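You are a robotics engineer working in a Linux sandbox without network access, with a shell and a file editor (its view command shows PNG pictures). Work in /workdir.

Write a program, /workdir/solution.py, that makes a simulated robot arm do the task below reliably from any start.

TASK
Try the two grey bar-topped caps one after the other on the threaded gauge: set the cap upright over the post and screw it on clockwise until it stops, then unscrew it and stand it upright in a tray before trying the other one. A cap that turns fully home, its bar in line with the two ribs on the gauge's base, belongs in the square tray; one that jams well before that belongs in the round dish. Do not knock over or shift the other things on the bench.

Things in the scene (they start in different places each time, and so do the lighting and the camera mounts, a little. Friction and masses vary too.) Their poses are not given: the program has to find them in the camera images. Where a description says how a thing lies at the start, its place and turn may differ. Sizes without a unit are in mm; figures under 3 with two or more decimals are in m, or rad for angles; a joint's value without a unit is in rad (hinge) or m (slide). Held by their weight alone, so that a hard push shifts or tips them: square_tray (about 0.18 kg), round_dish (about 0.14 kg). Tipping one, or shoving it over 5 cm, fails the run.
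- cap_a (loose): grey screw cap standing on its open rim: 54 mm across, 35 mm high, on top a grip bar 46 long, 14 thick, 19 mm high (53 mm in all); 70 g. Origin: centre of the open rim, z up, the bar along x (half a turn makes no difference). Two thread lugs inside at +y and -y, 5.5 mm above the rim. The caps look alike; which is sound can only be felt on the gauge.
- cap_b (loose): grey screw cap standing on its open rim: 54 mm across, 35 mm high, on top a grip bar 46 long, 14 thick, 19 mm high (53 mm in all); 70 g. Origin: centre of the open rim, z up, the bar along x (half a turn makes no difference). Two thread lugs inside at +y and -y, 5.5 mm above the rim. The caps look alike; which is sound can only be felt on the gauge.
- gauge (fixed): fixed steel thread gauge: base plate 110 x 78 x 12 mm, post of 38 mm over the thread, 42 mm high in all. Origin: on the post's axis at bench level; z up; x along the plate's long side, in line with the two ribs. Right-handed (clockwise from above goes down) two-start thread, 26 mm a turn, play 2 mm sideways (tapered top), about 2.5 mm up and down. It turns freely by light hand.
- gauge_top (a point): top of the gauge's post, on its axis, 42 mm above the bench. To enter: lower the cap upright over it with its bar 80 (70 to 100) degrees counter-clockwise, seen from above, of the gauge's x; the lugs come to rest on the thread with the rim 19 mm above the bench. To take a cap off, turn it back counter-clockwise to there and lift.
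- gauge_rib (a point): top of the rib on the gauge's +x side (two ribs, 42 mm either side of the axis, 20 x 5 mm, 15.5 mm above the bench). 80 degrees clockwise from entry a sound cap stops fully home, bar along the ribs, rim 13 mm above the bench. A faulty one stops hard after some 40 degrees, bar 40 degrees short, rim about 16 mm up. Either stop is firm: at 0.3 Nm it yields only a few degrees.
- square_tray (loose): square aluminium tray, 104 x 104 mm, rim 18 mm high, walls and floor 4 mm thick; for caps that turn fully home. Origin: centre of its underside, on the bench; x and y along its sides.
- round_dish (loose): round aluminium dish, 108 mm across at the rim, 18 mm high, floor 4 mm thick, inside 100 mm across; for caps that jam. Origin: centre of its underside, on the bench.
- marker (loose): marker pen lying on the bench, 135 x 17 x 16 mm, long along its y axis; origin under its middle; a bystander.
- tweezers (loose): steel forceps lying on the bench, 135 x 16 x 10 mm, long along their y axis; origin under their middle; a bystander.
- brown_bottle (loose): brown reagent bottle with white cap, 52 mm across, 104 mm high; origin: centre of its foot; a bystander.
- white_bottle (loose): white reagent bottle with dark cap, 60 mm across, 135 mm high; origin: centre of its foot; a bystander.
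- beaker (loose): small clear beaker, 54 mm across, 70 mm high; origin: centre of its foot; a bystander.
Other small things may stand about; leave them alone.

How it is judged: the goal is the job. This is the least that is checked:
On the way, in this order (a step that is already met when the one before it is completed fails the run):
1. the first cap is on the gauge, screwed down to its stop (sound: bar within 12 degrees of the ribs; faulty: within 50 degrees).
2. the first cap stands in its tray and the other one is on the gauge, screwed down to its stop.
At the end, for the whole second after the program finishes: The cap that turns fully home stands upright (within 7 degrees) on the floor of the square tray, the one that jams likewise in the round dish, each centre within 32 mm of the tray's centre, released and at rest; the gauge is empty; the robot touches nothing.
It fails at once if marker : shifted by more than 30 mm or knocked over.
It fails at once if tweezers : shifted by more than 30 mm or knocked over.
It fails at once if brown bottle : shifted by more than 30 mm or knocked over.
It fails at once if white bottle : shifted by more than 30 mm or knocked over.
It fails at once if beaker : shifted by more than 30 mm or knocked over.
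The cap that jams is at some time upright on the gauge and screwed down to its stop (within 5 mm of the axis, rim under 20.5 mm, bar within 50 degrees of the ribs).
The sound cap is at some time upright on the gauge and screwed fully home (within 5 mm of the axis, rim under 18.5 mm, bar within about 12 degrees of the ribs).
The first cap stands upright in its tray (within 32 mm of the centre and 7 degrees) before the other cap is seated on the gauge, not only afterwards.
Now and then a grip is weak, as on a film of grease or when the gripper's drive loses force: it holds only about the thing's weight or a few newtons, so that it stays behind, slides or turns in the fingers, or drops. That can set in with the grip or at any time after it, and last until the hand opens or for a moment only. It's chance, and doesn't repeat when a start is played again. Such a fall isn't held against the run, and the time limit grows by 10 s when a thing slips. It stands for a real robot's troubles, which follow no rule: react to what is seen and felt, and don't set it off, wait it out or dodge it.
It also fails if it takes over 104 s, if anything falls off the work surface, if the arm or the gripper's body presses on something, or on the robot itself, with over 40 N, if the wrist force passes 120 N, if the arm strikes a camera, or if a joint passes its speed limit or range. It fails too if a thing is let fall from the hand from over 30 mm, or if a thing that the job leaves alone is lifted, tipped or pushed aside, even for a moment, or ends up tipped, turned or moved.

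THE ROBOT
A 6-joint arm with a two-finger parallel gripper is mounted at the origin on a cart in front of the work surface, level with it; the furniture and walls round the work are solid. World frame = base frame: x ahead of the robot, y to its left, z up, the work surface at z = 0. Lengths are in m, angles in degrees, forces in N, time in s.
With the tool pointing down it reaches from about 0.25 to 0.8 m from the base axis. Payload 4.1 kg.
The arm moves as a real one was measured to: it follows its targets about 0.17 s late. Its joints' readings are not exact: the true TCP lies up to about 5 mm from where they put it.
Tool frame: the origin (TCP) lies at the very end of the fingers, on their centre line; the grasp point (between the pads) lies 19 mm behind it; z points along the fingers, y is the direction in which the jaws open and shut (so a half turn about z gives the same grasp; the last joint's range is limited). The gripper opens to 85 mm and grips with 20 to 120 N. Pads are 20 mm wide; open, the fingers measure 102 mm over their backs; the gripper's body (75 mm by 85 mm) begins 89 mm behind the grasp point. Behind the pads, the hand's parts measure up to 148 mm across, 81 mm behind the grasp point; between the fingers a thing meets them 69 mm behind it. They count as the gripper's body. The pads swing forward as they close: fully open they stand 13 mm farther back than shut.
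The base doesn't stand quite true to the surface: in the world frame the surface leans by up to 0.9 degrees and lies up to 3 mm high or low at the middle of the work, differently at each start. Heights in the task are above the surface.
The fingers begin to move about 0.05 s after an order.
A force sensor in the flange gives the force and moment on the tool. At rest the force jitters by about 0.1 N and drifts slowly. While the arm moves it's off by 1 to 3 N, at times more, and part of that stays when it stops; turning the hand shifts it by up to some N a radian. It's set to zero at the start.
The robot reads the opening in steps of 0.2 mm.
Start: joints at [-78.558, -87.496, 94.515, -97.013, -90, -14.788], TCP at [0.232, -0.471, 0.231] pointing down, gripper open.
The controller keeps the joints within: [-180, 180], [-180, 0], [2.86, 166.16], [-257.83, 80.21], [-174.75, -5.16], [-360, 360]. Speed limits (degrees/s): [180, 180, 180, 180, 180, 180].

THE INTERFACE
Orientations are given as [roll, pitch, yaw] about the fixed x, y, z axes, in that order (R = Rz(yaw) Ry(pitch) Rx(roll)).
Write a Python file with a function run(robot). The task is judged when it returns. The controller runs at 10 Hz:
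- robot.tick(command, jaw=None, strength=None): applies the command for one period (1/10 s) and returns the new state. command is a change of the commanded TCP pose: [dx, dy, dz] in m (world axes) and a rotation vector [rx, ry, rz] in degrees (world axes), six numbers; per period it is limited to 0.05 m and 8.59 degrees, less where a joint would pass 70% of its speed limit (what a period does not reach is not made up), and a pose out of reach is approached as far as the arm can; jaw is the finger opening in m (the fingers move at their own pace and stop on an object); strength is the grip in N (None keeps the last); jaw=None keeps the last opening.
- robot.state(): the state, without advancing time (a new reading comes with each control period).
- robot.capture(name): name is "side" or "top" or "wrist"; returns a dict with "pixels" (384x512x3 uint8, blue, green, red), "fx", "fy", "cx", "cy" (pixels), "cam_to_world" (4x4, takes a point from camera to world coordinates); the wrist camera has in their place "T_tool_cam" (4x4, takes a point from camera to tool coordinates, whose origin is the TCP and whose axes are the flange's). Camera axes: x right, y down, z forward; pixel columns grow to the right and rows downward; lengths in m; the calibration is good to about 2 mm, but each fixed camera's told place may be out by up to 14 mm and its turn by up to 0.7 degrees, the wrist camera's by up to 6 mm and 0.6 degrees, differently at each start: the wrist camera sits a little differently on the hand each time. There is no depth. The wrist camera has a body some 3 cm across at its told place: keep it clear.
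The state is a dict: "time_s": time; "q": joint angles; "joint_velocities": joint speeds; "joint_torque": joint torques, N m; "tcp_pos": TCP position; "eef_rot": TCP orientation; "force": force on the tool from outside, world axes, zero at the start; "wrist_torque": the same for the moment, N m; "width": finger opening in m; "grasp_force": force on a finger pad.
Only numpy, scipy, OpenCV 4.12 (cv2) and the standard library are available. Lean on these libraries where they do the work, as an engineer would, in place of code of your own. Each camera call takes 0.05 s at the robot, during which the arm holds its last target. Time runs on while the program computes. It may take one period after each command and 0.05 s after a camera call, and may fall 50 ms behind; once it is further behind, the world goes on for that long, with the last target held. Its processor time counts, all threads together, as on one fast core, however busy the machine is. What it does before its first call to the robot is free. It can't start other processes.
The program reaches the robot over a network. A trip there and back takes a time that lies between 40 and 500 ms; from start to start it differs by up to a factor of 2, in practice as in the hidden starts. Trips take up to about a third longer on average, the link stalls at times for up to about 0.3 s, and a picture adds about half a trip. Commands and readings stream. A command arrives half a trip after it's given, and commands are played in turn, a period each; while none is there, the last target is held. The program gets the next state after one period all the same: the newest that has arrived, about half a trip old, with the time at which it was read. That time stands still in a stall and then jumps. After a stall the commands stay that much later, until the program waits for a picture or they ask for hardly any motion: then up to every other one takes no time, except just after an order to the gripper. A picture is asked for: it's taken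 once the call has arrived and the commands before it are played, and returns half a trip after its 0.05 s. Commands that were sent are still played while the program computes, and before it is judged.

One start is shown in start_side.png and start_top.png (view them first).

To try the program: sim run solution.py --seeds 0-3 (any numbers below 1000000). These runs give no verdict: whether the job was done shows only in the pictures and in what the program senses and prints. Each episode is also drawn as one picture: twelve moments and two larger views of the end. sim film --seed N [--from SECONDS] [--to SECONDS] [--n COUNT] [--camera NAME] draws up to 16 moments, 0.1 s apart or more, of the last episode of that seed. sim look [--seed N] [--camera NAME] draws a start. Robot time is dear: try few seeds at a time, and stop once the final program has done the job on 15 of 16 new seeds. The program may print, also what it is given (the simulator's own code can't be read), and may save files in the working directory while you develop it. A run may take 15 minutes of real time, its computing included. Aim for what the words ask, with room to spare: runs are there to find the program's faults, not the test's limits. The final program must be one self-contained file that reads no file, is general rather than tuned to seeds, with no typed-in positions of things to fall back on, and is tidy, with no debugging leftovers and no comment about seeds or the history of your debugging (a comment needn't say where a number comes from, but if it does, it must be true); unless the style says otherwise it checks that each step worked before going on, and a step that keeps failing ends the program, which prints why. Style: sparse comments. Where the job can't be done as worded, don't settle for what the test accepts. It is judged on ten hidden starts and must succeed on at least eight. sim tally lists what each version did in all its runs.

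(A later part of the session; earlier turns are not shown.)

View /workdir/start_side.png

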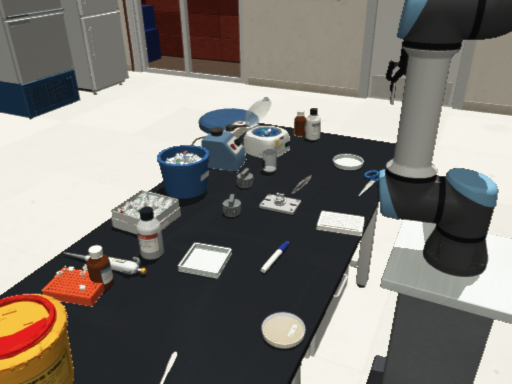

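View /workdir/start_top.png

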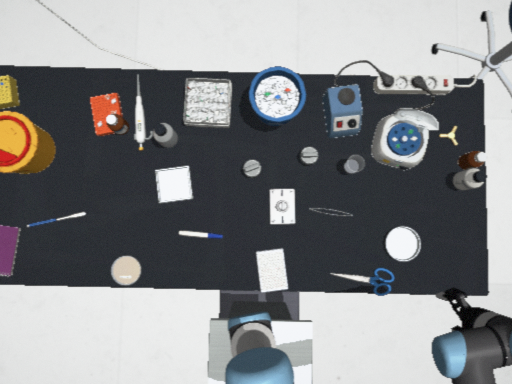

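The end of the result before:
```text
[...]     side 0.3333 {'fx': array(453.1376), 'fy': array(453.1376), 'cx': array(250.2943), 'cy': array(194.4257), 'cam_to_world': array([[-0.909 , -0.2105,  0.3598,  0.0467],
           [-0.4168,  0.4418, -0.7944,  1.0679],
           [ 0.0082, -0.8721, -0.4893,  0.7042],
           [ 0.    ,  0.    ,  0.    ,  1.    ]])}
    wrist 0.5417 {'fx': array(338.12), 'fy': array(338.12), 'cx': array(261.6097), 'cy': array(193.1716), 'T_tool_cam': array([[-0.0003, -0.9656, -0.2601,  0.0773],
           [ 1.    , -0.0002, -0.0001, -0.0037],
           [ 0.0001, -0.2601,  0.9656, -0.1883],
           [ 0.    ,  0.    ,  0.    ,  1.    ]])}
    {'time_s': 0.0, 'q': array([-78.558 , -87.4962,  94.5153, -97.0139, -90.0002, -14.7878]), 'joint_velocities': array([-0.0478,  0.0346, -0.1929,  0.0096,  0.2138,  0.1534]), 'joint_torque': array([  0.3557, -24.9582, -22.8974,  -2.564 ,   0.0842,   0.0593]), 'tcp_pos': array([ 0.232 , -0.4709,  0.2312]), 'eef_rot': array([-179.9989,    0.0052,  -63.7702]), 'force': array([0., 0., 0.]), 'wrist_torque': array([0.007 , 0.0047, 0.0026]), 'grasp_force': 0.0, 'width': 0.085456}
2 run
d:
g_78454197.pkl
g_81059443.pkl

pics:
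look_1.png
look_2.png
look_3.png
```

```bash
cd /workdir; for s in $(seq 3 14); do sim look --seed $s --camera top >/dev/null; done; python3 -c "
import cv2,numpy as np
ims=[cv2.imread('pics/look_%d.png'%i)[50:310] for i in range(4,16)]
cv2.imwrite('m.png',np.vstack([np.hstack(ims[i:i+3]) for i in range(0,12,3)]))"
```

View /workdir/m.png

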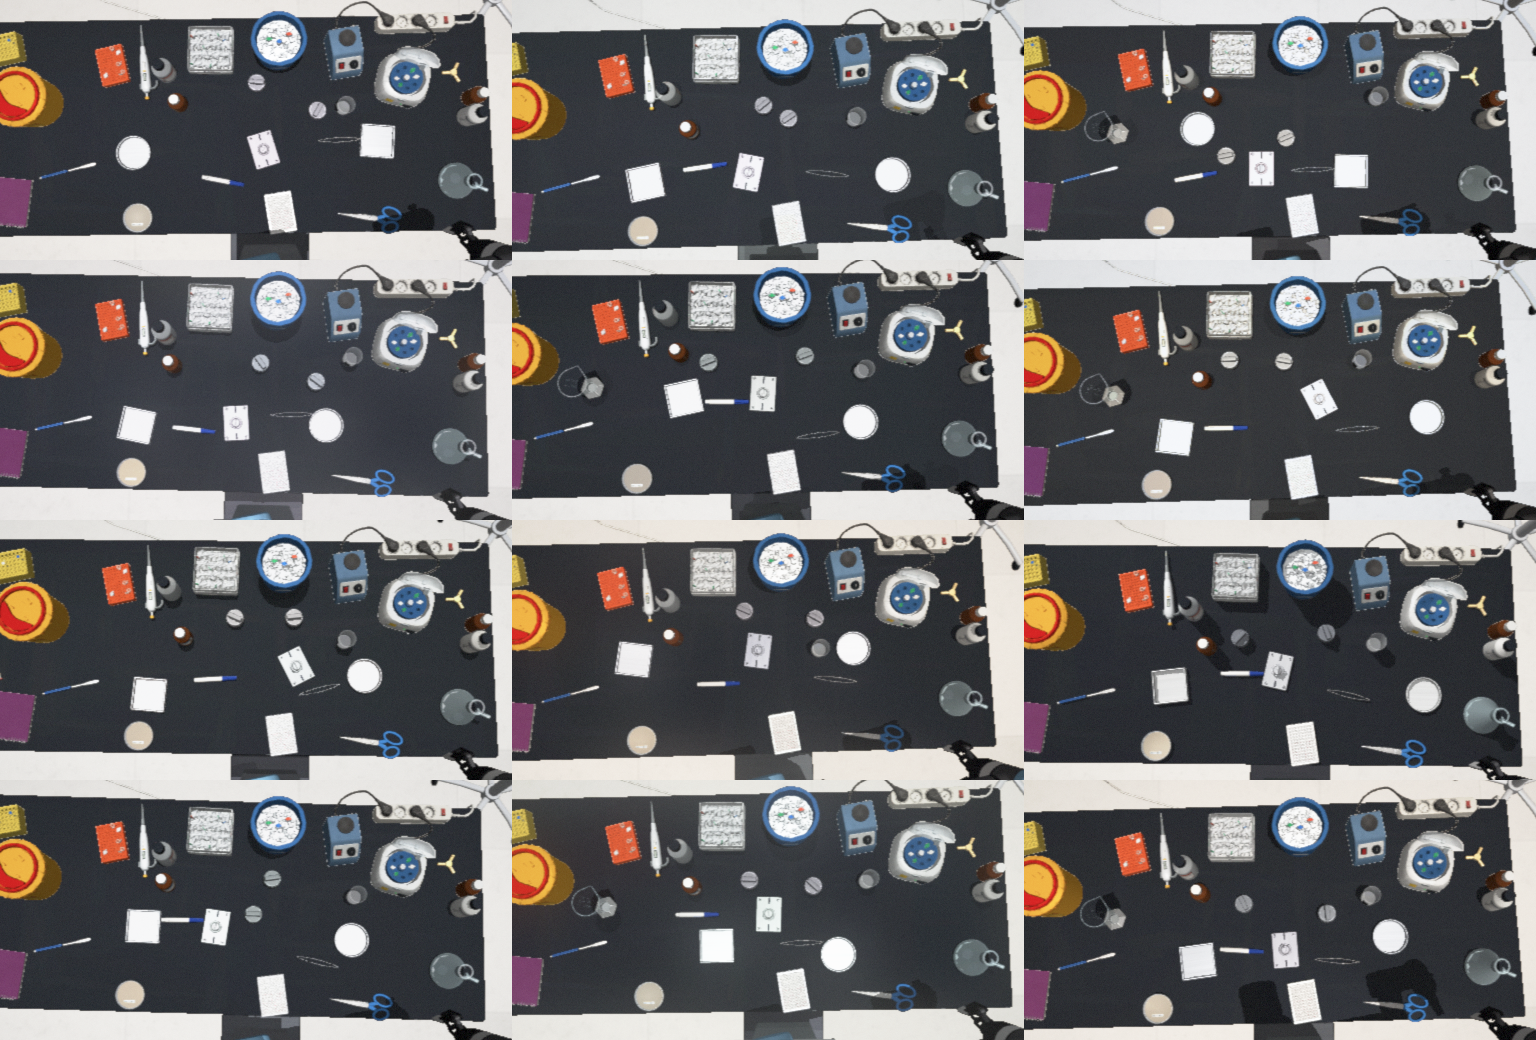

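```bash
cd /workdir; for s in $(seq 15 44); do sim look --seed $s --camera top >/dev/null; done; cat > t1.py <<'E'
import cv2,numpy as np,pickle,glob
from scipy import ndimage
def project(v,P):
    c=(P-v['T'][:3,3])@v['T'][:3,:3]
    return np.stack([v['fx']*c[...,0]/c[...,2]+v['cx'],v['fy']*c[...,1]/c[...,2]+v['cy']],-1)
g=pickle.load(open(sorted(glob.glob('d/g_*'))[0],'rb'))['top']; g['T']=np.array(g['cam_to_world'])
res=.002
xs=np.arange(.2,.85,res);ys=np.arange(-.7,.7,res)
P=np.stack(list(np.meshgrid(xs,ys,indexing='ij'))+[np.full((len(xs),len(ys)),.02)],-1)
uv=project(g,P).astype(np.float32)
for i in [1,2]+list(range(4,46,3)):
    im=cv2.remap(cv2.imread('pics/look_%d.png'%i),uv[...,0],uv[...,1],cv2.INTER_LINEAR)
    gr=im.min(2); b=np.median(gr)
    m=ndimage.binary_fill_holes(gr>b+30).astype(np.uint8)
    m=cv2.morphologyEx(m,cv2.MORPH_OPEN,cv2.getStructuringElement(cv2.MORPH_ELLIPSE,(15,15)))
    print(i,b)
    for c in cv2.findContours(m,cv2.RETR_EXTERNAL,cv2.CHAIN_APPROX_NONE)[0]:
        (u,v),(w,h),a=cv2.minAreaRect(c); A=cv2.contourArea(c)
        if xs[int(v)]>.72 or abs(ys[int(u)])>.55: continue
        mm=np.zeros_like(m);cv2.drawContours(mm,[c],0,1,-1)
        print('   %.2f %.2f  %d x %d fill %.2f'%(xs[int(v)],ys[int(u)],max(w,h)*2,min(w,h)*2,A/w/h),np.median(im[mm>0],0))
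E
python3 t1.py | head -120; python3 -c "
import cv2,numpy as np
ims=[cv2.imread('pics/look_%d.png'%i)[70:290,90:470] for i in range(16,46)]
cv2.imwrite('m.png',np.vstack([np.hstack(ims[i:i+5]) for i in range(0,30,5)]))"
```

View /workdir/m.png

```text
1 45.0
   0.71 0.32  56 x 45 fill 0.79 [106. 112. 118.]
   0.68 0.07  56 x 53 fill 0.76 [139. 141. 140.]
   0.65 -0.26  66 x 55 fill 0.78 [110. 114. 114.]
   0.61 0.35  35 x 32 fill 0.80 [225.5 236.  239. ]
   0.57 -0.15  56 x 53 fill 0.76 [143. 144. 144.]
   0.47 -0.35  109 x 108 fill 0.94 [220. 229. 227.]
   0.48 0.14  112 x 82 fill 0.93 [193. 198. 197.]
   0.43 0.41  110 x 110 fill 0.80 [216. 226. 224.]
   0.29 0.43  93 x 91 fill 0.79 [169. 195. 210.]
   0.28 0.07  1254 x 166 fill 0.26 [221. 233. 238.]
2 45.0
   0.72 0.39  102 x 34 fill 0.82 [190.  196.5 195. ]
   0.66 -0.26  63 x 50 fill 0.78 [115. 114. 114.]
   0.64 0.32  34 x 32 fill 0.79 [226.  231.5 233.5]
   0.71 -0.41  212 x 171 fill 0.78 [153. 153. 152.]
   0.55 0.08  53 x 50 fill 0.79 [145. 145. 146.]
   0.55 0.55  65 x 60 fill 0.77 [132. 134. 134.]
   0.51 -0.18  52 x 52 fill 0.82 [139. 139. 139.]
   0.53 -0.32  108 x 108 fill 0.79 [226. 226. 225.]
   0.46 -0.02  110 x 80 fill 0.93 [205. 206. 207.]
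   0.37 0.28  111 x 107 fill 0.92 [245. 245. 245.]
   0.28 0.30  794 x 160 fill 0.31 [223. 228. 231.]
   0.22 -0.34  464 x 40 fill 0.83 [224. 232. 235.]
4 49.0
   0.69 0.04  54 x 52 fill 0.82 [180. 172. 174.]
   0.65 0.30  32 x 32 fill 0.81 [233. 235. 236.]
   0.71 -0.43  214 x 173 fill 0.77 [152. 147. 144.]
   0.62 -0.24  62 x 52 fill 0.78 [123. 119. 119.]
   0.60 -0.15  56 x 54 fill 0.80 [186. 177. 179.]
   0.50 -0.33  110 x 107 fill 0.93 [244. 243. 242.]
   0.48 0.43  108 x 108 fill 0.78 [246. 244. 243.]
   0.48 0.02  111 x 81 fill 0.94 [235. 229. 233.]
   0.28 0.41  90 x 90 fill 0.80 [181. 195. 204.]
   0.29 -0.03  130 x 90 fill 0.92 [235. 237. 239.]
   0.22 0.40  588 x 34 fill 0.95 [231. 235. 238.]
   0.21 -0.34  457 x 29 fill 0.89 [227. 231. 234.]
7 61.0
   0.64 0.32  32 x 32 fill 0.79 [236. 234. 235.]
   0.64 -0.26  57 x 50 fill 0.82 [121.  115.5 113. ]
   0.63 0.03  54 x 52 fill 0.80 [188. 178. 173.]
   0.69 -0.42  210 x 170 fill 0.78 [156. 149. 145.]
   0.57 -0.14  54 x 52 fill 0.79 [187. 177. 172.]
   0.44 0.11  111 x 80 fill 0.94 [241. 237. 238.]
   0.44 0.42  108 x 106 fill 0.94 [247. 245. 245.]
   0.43 -0.17  108 x 106 fill 0.81 [246. 244. 244.]
   0.29 -0.01  129 x 88 fill 0.94 [240. 238. 239.]
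   0.27 0.42  558 x 144 fill 0.41 [233. 234. 237.]
   0.21 -0.28  382 x 28 fill 0.69 [228. 229. 231.]
10 48.0
   0.65 0.11  55 x 53 fill 0.79 [182. 181. 182.]
   0.65 -0.08  54 x 54 fill 0.80 [180. 180. 181.]
   0.69 -0.44  213 x 171 fill 0.77 [147. 140. 135.]
   0.60 0.28  33 x 32 fill 0.78 [231.5 232.5 233.5]
   0.57 -0.24  58 x 56 fill 0.78 [120. 119. 116.]
   0.49 -0.08  110 x 80 fill 0.93 [236. 235. 232.]
   0.46 -0.29  110 x 108 fill 0.79 [248. 247. 246.]
   0.41 0.38  108 x 107 fill 0.94 [247. 247. 246.]
   0.29 0.41  90 x 90 fill 0.79 [180. 199. 212.]
   0.28 -0.03  128 x 89 fill 0.94 [239. 239. 240.]
   0.22 0.41  571 x 45 fill 0.83 [233. 235. 237.]
   0.21 -0.22  223 x 17 fill 0.92 [230. 233. 234.]
13 46.0
   0.65 0.34  34 x 32 fill 0.79 [232.  232.  232.5]
   0.64 -0.01  54 x 51 fill 0.77 [157. 156. 148.]
   0.68 -0.41  207 x 170 fill 0.78 [145. 136. 130.]
   0.59 -0.27  63 x 52 fill 0.80 [113. 111. 109.]
   0.53 0.05  52 x 50 fill 0.84 [160. 159. 151.]
   0.50 0.39  112 x 107 fill 0.92 [247. 247. 246.]
   0.49 0.17  111 x 81 fill 0.94 [241. 241. 239.]
   0.45 -0.25  108 x 108 fill 0.78 [248. 247. 247.]
   0.29 0.44  90 x 90 fill 0.79 [181. 201. 215.]
   0.28 -0.00  133 x 88 fill 0.93 [238. 238. 239.]
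   0.23 0.43  544 x 54 fill 0.77 [232. 235. 237.]
   0.21 -0.11  164 x 18 fill 0.83 [194. 195. 197.]
16 63.0
   0.70 -0.44  195 x 178 fill 0.79 [154. 151. 147.]
   0.62 0.33  35 x 32 fill 0.77 [229. 228. 229.]
   0.60 -0.26  44 x 44 fill 0.79 [139. 136. 135.]
   0.55 -0.17  55 x 54 fill 0.78 [192.  190.  189.5]
   0.53 0.07  54 x 52 fill 0.82 [194. 192. 191.]
   0.47 0.23  110 x 109 fill 0.94 [246. 244. 244.]
   0.41 0.07  114 x 83 fill 0.94 [241. 240. 239.]
   0.40 -0.22  110 x 110 fill 0.80 [245. 244. 244.]
   0.27 0.42  92 x 92 fill 0.79 [181. 201. 215.]
   0.21 0.41  568 x 28 fill 0.83 [230. 233. 234.]
   0.27 -0.03  148 x 90 fill 0.87 [237. 236. 237.]
   0.21 -0.21  210 x 16 fill 0.86 [227. 230. 231.]
19 47.0
   0.69 0.28  34 x 32 fill 0.78 [223.  231.  234.5]
   0.72 0.38  112 x 36 fill 0.79 [196. 204. 204.]
   0.70 -0.43  210 x 171 fill 0.78 [147. 147. 147.]
   0.62 -0.28  66 x 52 fill 0.80 [112. 114. 112.]
   0.57 -0.21  53 x 53 fill 0.80 [157. 151. 155.]
   0.53 0.01  54 x 52 fill 0.80 [165.  159.5 164. ]
   0.53 0.35  108 x 107 fill 0.94 [243. 244. 244.]
   0.50 -0.28  110 x 109 fill 0.77 [239. 240. 239.]
   0.44 0.11  110 x 80 fill 0.94 [224. 223. 220.]
   0.28 -0.03  126 x 89 fill 0.92 [224. 230. 233.]
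   0.26 0.39  614 x 122 fill 0.31 [225. 233. 237.]
   0.21 -0.34  444 x 22 fill 0.79 [223.  231.  235.5]
22 53.0
   0.72 0.40  118 x 36 fill 0.82 [202. 204. 201.]
   0.66 0.32  34 x 32 fill 0.77 [224.5 222.5 223. ]
   0.64 -0.10  52 x 49 fill 0.79 [151. 149. 147.]
   0.67 -0.42  182 x 181 fill 0.78 [147. 139. 133.]
   0.56 -0.22  44 x 42 fill 0.82 [140. 135. 133.]
   0.49 0.19  52 x 52 fill 0.79 [146. 144. 141.]
   0.46 -0.04  109 x 78 fill 0.94 [210. 204. 202.]
   0.42 0.39  110 x 107 fill 0.93 [236. 234. 236.]
   0.38 -0.37  108 x 106 fill 0.80 [244. 243. 244.]
   0.26 0.44  524 x 118 fill 0.30 [225. 228. 229.]
   0.26 0.00  128 x 88 fill 0.93 [232. 232. 233.]
25 57.0
   0.65 0.33  34 x 32 fill 0.77 [239. 237. 238.]
   0.71 -0.45  190 x 189 fill 0.77 [157. 151. 146.]
   0.63 -0.25  65 x 53 fill 0.78 [123. 119. 119.]
   0.59 -0.16  54 x 54 fill 0.82 [206. 195. 194.]
   0.57 0.21  56 x 54 fill 0.79 [205. 195. 193.]
   0.51 0.34  109 x 108 fill 0.94 [248. 247. 247.]
Exception ignored on flushing sys.stdout:
BrokenPipeError: [Errno 32] Broken pipe
```

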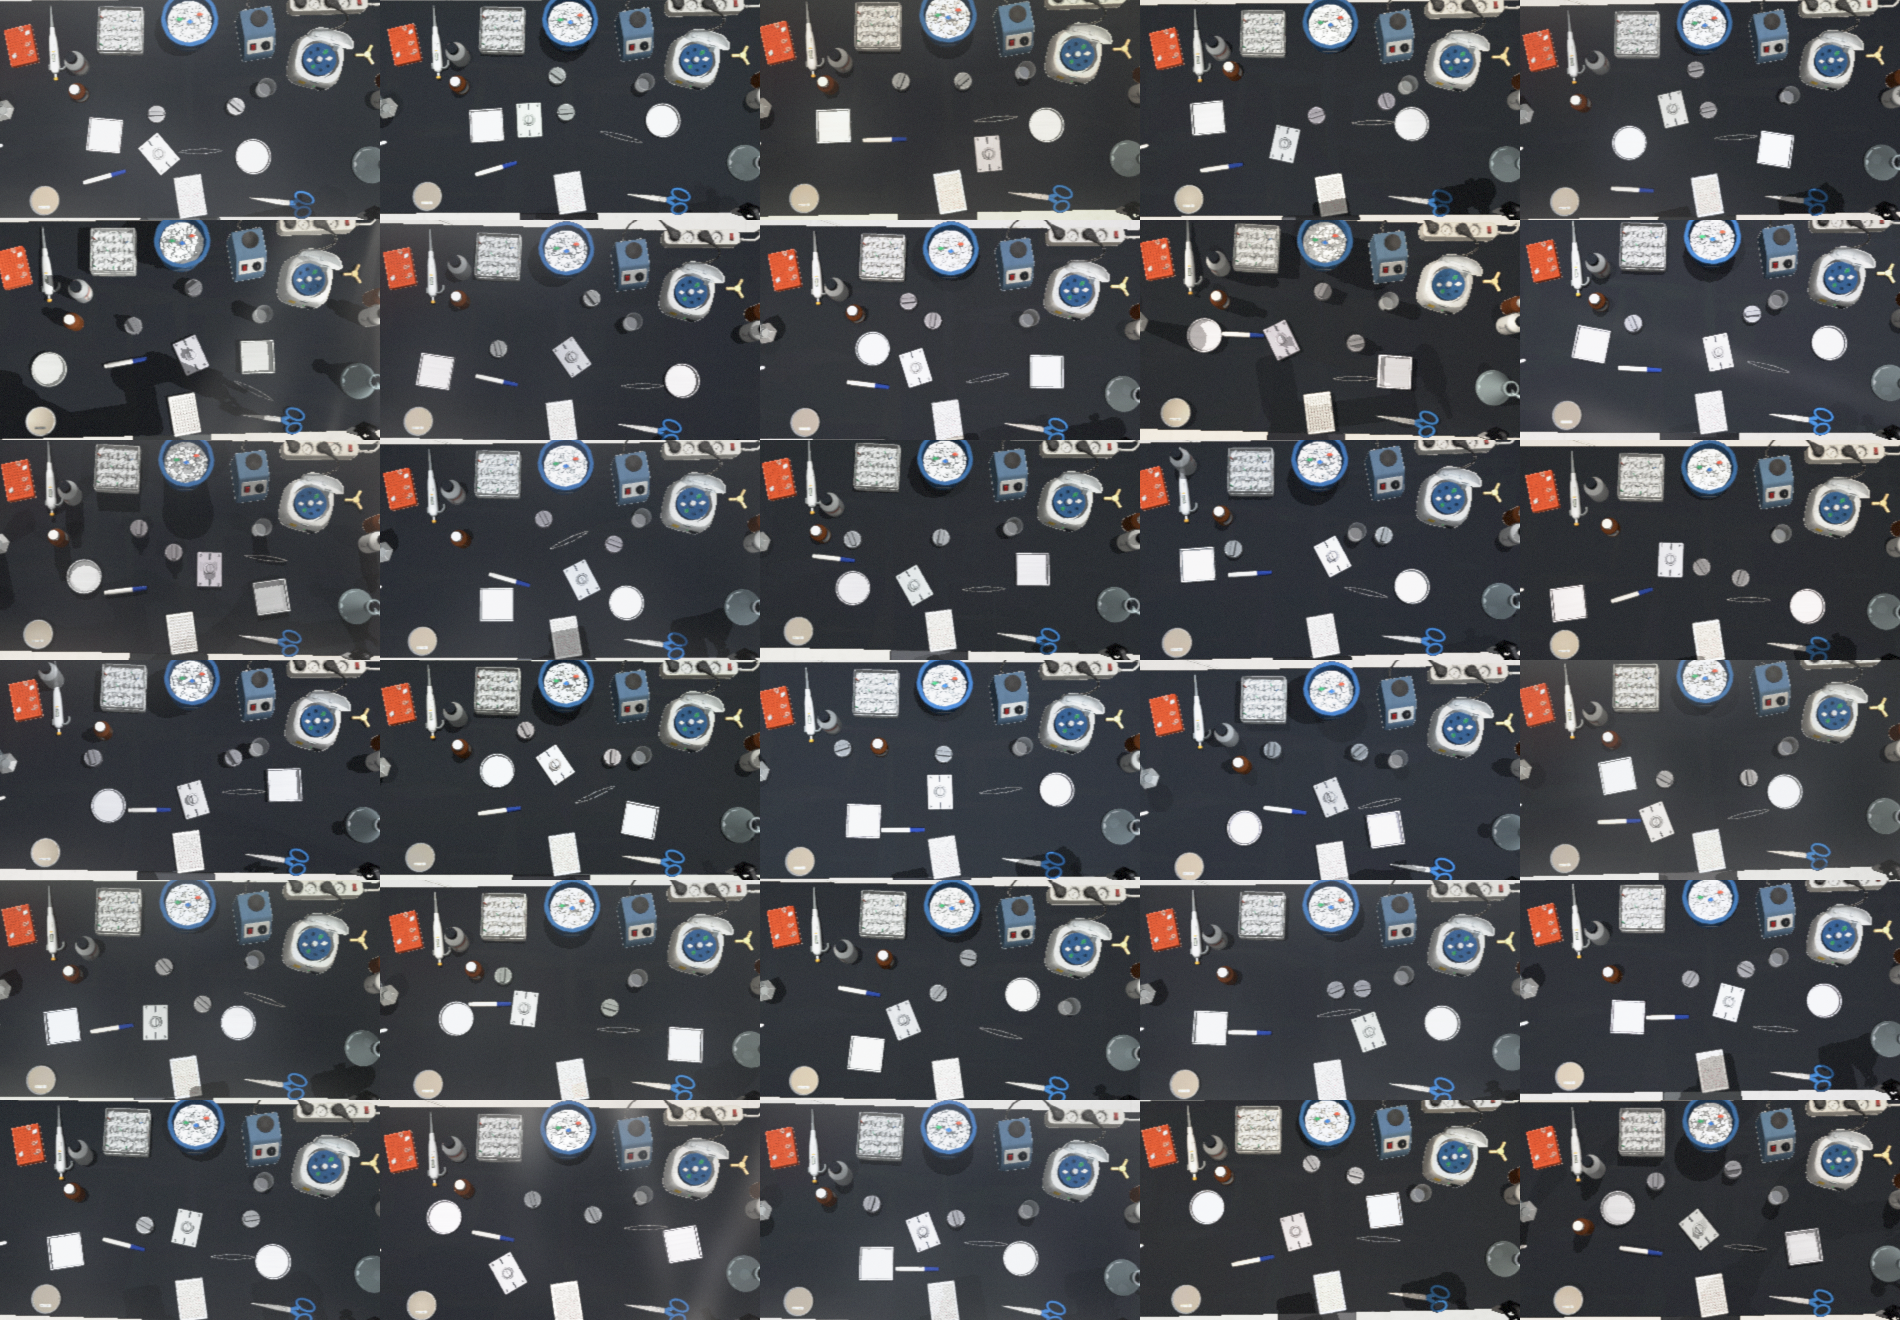

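```bash
cd /workdir; cat > grab2.py <<'E'
import pickle, numpy as np, cv2
from scipy import ndimage
from scipy.spatial.transform import Rotation as Rot
def project(v,P):
    T=np.array(v['cam_to_world']);c=(P-T[:3,3])@T[:3,:3]
    return np.stack([v['fx']*c[...,0]/c[...,2]+v['cx'],v['fy']*c[...,1]/c[...,2]+v['cy']],-1)
def blobs(g):
    res=.002
    xs=np.arange(.2,.85,res);ys=np.arange(-.7,.7,res)
    P=np.stack(list(np.meshgrid(xs,ys,indexing='ij'))+[np.full((len(xs),len(ys)),.02)],-1)
    uv=project(g,P).astype(np.float32)
    im=cv2.remap(g['pixels'],uv[...,0],uv[...,1],cv2.INTER_LINEAR)
    gr=im.min(2); b=np.median(gr)
    m=ndimage.binary_fill_holes(gr>b+30).astype(np.uint8)
    m=cv2.morphologyEx(m,cv2.MORPH_OPEN,cv2.getStructuringElement(cv2.MORPH_ELLIPSE,(15,15)))
    o=[]
    for c in cv2.findContours(m,cv2.RETR_EXTERNAL,cv2.CHAIN_APPROX_NONE)[0]:
        (u,v),(w,h),a=cv2.minAreaRect(c); A=cv2.contourArea(c)
        o.append((xs[int(v)],ys[int(u)],max(w,h)*2,min(w,h)*2,A/w/h))
    return np.array(o)
def down(y): return Rot.from_euler('xyz',[180,0,y],degrees=True)
def run(robot):
    np.set_printoptions(precision=4, suppress=True)
    s=robot.state(); top=robot.capture('top'); out={'top':top,'side':robot.capture('side'),'v':[],'log':[]}
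    B=blobs(top)
    def best(l,w,f): return B[np.argsort(abs(B[:,2]-l)+abs(B[:,3]-w)+100*abs(B[:,4]-f))][:,:2]
    cur=[np.array(s['tcp_pos']),Rot.from_euler('xyz',s['eef_rot'],degrees=True)]
    def tick(c):
        s=robot.tick(c); out['log'].append((cur[0].copy(),s)); return s
    def move(p,R):
        d=np.array(p)-cur[0]; r=(R*cur[1].inv()).as_rotvec(degrees=True)
        n=int(np.ceil(max(np.linalg.norm(d)/.035,np.linalg.norm(r)/8,2)*1.57))
        for f in np.diff((1-np.cos(np.linspace(0,np.pi,n+1)))/2):
            cur[0]=cur[0]+d*f; tick(list(d*f)+list(r*f))
        cur[1]=R
        for i in range(7): s=tick([0]*6)
        return s
    def look(tag,p,R):
        s=move(p,R); v=robot.capture('wrist'); v['s']=s; v['tag']=tag; out['v'].append(v)
        print(tag,s['time_s'],(s['tcp_pos']-cur[0])*1000,s['force'],s['wrist_torque'])
    g=best(110,80,.94)[0]
    for y,z,t in((-90,.17,0),(0,.17,20),(90,.17,0),(170,.10,0),(90,.1,-15),(0,.1,0)):
        R=down(y)*Rot.from_euler('y',t,degrees=True)
        look('gauge',np.r_[g,.02]-R.apply([.02,0,z]),R)
    for c in best(54,53,.79)[:3]: look('cap',np.r_[c-[.02,0],.16],down(0))
    look('sq',np.r_[best(108,107,.94)[0]-[.02,0],.16],down(0))
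    look('rd',np.r_[best(108,108,.79)[0]-[.02,0],.16],down(0))
    out['B']=B
    pickle.dump(out,open('d/w_%d.pkl'%(top['pixels'].astype(np.int64).sum()),'wb'))
E
sim run grab2.py --seeds 0; sim run grab2.py --seeds 20;python3 -c "
import cv2,numpy as np,pickle,glob
for k,f in enumerate(sorted(glob.glob('d/w_*'))):
  o=pickle.load(open(f,'rb'))
  ims=[v['pixels'] for v in o['v']]+[o['side']['pixels']]
  cv2.imwrite('m%d.png'%k,np.vstack([np.hstack(ims[i:i+3]) for i in range(0,12,3)]))"
```

View /workdir/m0.png

View /workdir/m1.png

```text
seed 0: ran (34.53 s)
  peaks (forces smoothed over 0.04 s; joint_speed as a share of its limit): {'wrist_N': 1.8, 'joint_speed': 0.48}
  printed:
    gauge 4.0167 [-0.0122  0.001  -0.0068] [ 3.6121 -2.199  -0.6921] [-0.0671 -0.1422 -0.0086]
    gauge 6.8583 [ 0.0012 -0.0063 -0.0018] [-9.9673 -3.5891 -2.9674] [-0.1252  0.8991  0.0551]
    gauge 9.725 [ 0.0007 -0.0126  0.0002] [ -9.0641 -18.9267  -0.6297] [-0.6488  0.2831  0.2081]
    gauge 12.2917 [-0.0002  0.0006  0.0078] [  5.149  -18.257   -0.1962] [-0.6117 -0.2058  0.1297]
    gauge 14.8333 [ 0.0117 -0.0056  0.0011] [ -8.4961 -19.4626   1.7218] [-0.2175  0.2824  0.134 ]
    gauge 17.6083 [-0.0008 -0.0063  0.0002] [-10.6953  -3.967   -0.4376] [-0.1499  0.3455  0.0853]
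    cap 19.25 [-0.0244  0.0554 -0.0201] [-10.5607  -3.3983  -0.3155] [-0.1255  0.3509  0.0852]
    cap 21.6583 [ 0.0099 -0.0264 -0.001 ] [-10.7358  -3.8299  -0.4144] [-0.1278  0.3535  0.0907]
    cap 25.0083 [-0.0307  0.1123 -0.006 ] [-11.1714  -3.5497  -0.1049] [-0.1224  0.353   0.1018]
    sq 29.1917 [ 0.0231 -0.0827 -0.0112] [-10.8108  -4.8627  -0.0673] [-0.1463  0.3484  0.0862]
    rd 32.8417 [-0.0113  0.0768 -0.0126] [-10.9295  -3.5333   0.2844] [-0.1167  0.3717  0.095 ]
seed 0 drawn, picture: /workdir/pics/film_3_0.png
1 run
seed 20: ran (32.74 s)
  peaks (forces smoothed over 0.04 s; joint_speed as a share of its limit): {'wrist_N': 2.09, 'joint_speed': 0.47}
  printed:
    gauge 3.3417 [-0.0174 -0.0281  0.0083] [ 3.411  -0.293   0.4382] [ 0.0018 -0.0263 -0.0111]
    gauge 6.1583 [-0.0033 -0.0056  0.0035] [-6.7945 -5.6129 -3.1597] [-0.0008  0.6414 -0.1249]
    gauge 8.95 [-0.0049  0.0039 -0.0042] [ -0.304  -15.4438  -0.1384] [-0.1628 -0.0061 -0.3169]
    gauge 11.475 [ 0.0041 -0.0012  0.016 ] [  8.5189 -11.1878   0.9617] [-0.0991 -0.1083 -0.2846]
    gauge 13.975 [-0.0017  0.0048 -0.007 ] [  0.0259 -14.1957   2.2305] [ 0.3004 -0.0578 -0.2868]
    gauge 16.675 [-0.0012 -0.0037  0.0059] [-5.5345 -5.4926  0.0805] [-0.0635  0.0436 -0.0688]
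    cap 19.3667 [-0.0107 -0.0159  0.0006] [-5.7454 -5.6484  0.4199] [-0.0495  0.0536 -0.0713]
    cap 22.9 [-0.0104 -0.0019  0.0071] [-5.7435 -5.1751  0.3642] [-0.0579  0.0529 -0.0744]
    cap 24.9 [-0.0289 -0.0603  0.0079] [-6.1918 -6.3051  0.0782] [-0.0567  0.0532 -0.0888]
    sq 27.2417 [ 0.006   0.0077 -0.0001] [-5.5954 -5.7055  0.1487] [-0.0555  0.0561 -0.0792]
    rd 31.175 [-0.004  -0.0318 -0.0089] [-6.4987 -6.1283 -0.1466] [-0.0484  0.0478 -0.0769]
seed 20 drawn, picture: /workdir/pics/film_4_20.png
1 run
```

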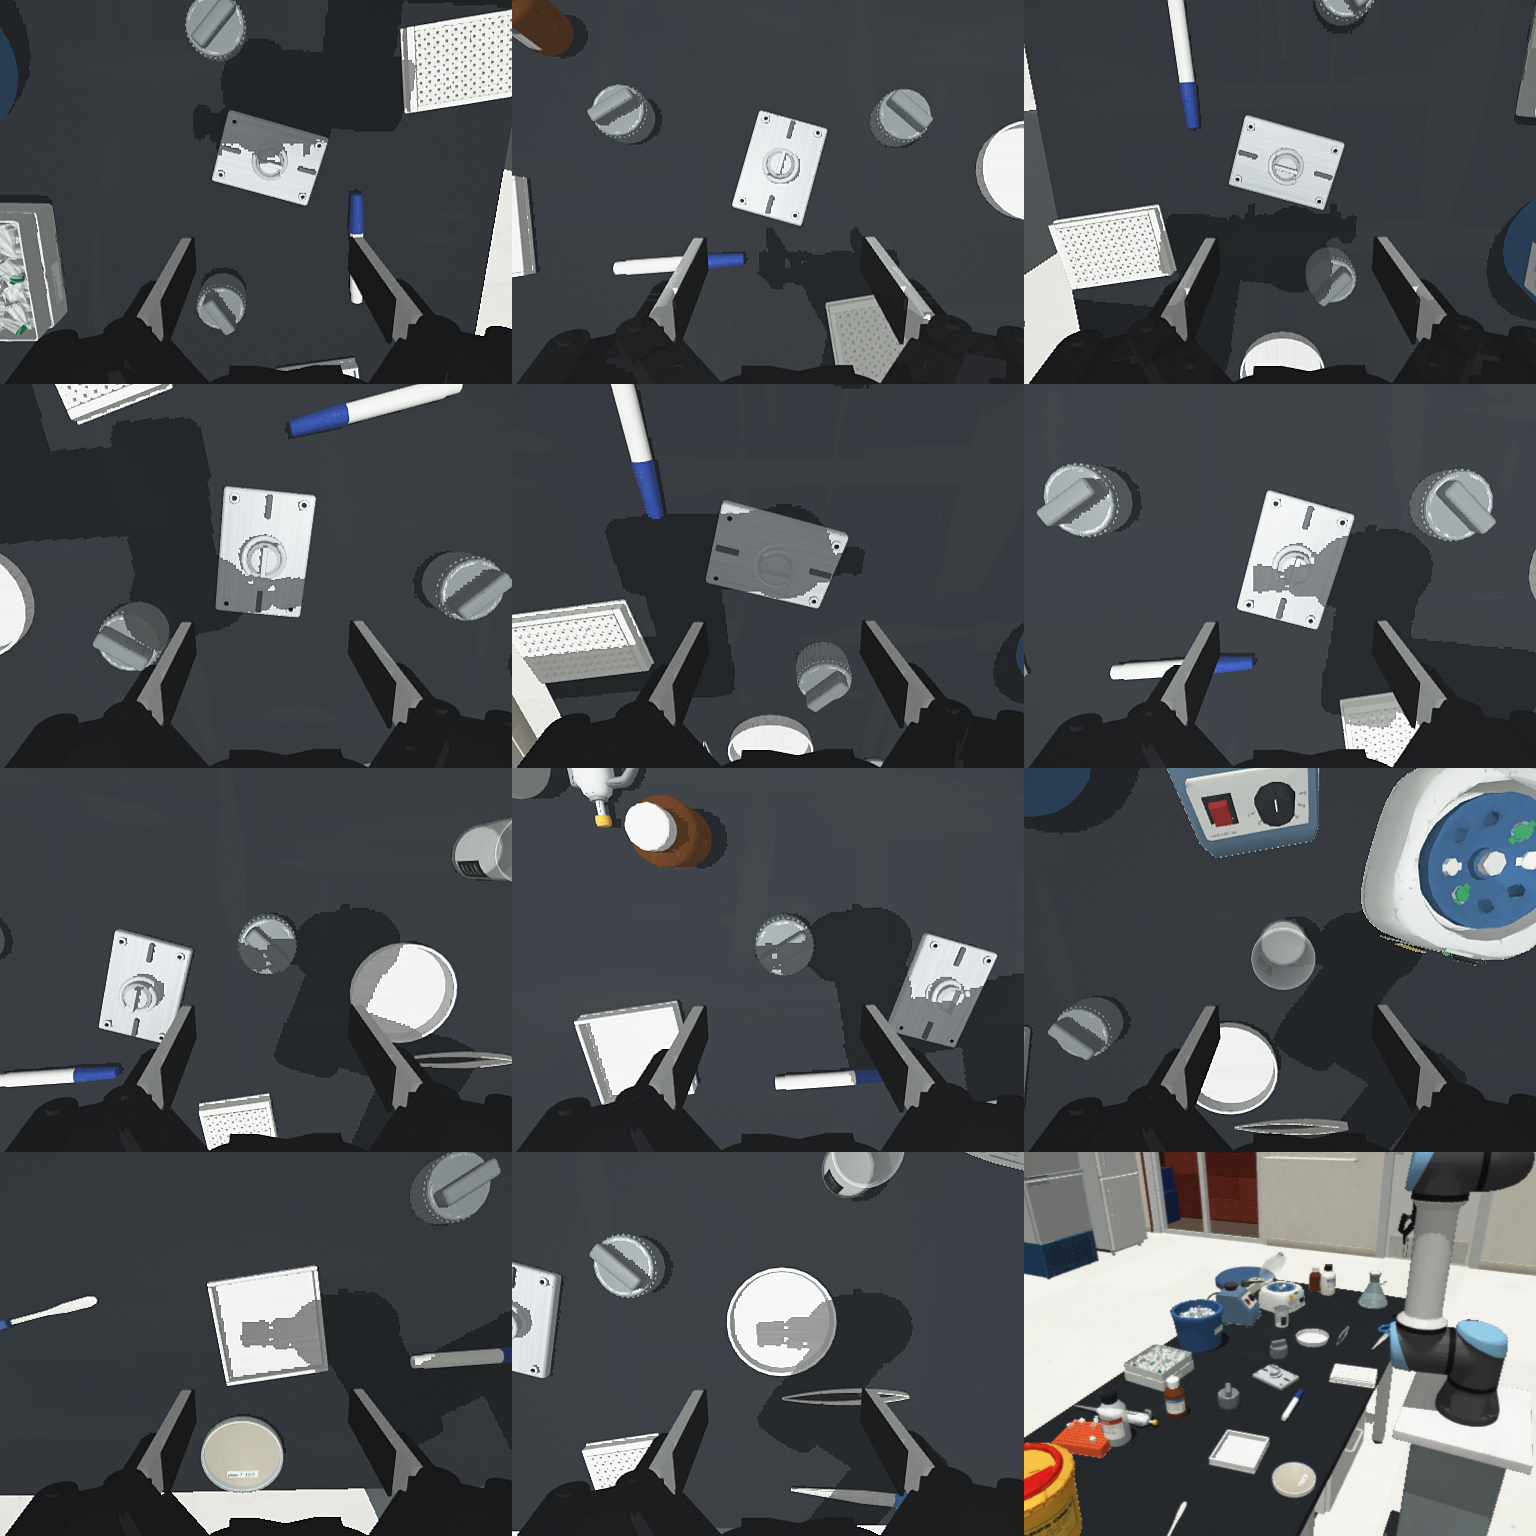

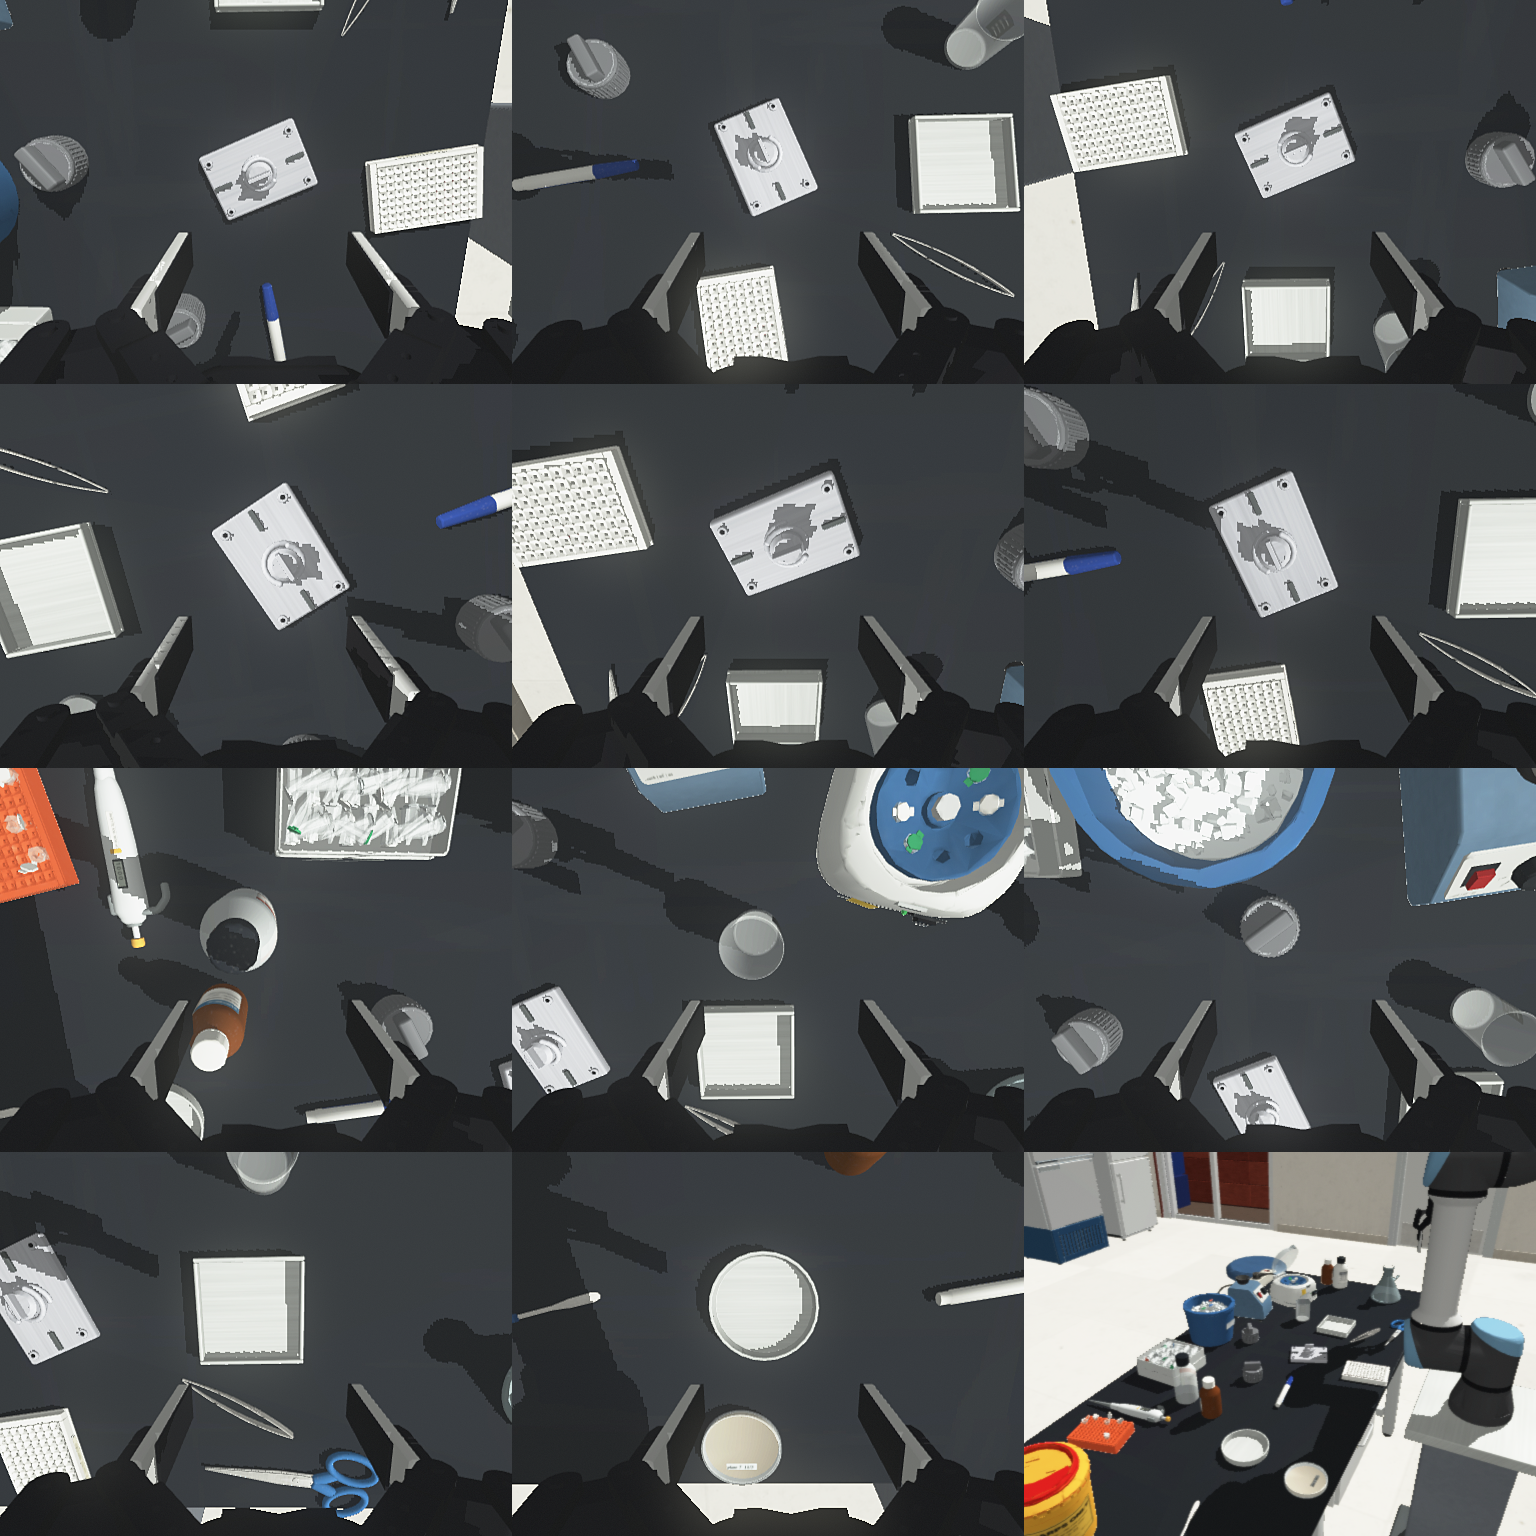

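```bash
cd /workdir; python3 -c "
import cv2,numpy as np
a=cv2.imread('m0.png');b=cv2.imread('m1.png')
def c(im,x,y,g=1.5): return cv2.convertScaleAbs(cv2.resize(im[y-60:y+60,x-60:x+60],None,fx=3.2,fy=3.2,interpolation=cv2.INTER_CUBIC),alpha=g)
r=[[c(a,268,943),c(a,783,943),c(a,1083,500),c(a,1452,505)],[c(a,465,587),c(a,130,637),c(a,823,675),c(a,1283,955)],[c(b,1270,927),c(b,1088,1040),c(b,597,68),c(b,400,1025)],[c(a,1286,163,1),c(a,780,167,1),c(b,1294,145,1),c(b,52,163)]]
cv2.imwrite('m.png',np.vstack([np.hstack(x) for x in r]))"
```

View /workdir/m.png

```text
Traceback (most recent call last):
  File "<string>", line 5, in <module>
    r=[[c(a,268,943),c(a,783,943),c(a,1083,500),c(a,1452,505)],[c(a,465,587),c(a,130,637),c(a,823,675),c(a,1283,955)],[c(b,1270,927),c(b,1088,1040),c(b,597,68),c(b,400,1025)],[c(a,1286,163,1),c(a,780,167,1),c(b,1294,145,1),c(b,52,163)]]
                                                                                                                                                                                                                               ~^^^^^^^^^^
  File "<string>", line 4, in c
    def c(im,x,y,g=1.5): return cv2.convertScaleAbs(cv2.resize(im[y-60:y+60,x-60:x+60],None,fx=3.2,fy=3.2,interpolation=cv2.INTER_CUBIC),alpha=g)
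                                                    ~~~~~~~~~~^^^^^^^^^^^^^^^^^^^^^^^^^^^^^^^^^^^^^^^^^^^^^^^^^^^^^^^^^^^^^^^^^^^^^^^^^^
cv2.error: OpenCV(4.12.0) /io/opencv/modules/imgproc/src/resize.cpp:4208: error: (-215:Assertion failed) !ssize.empty() in function 'resize'
```

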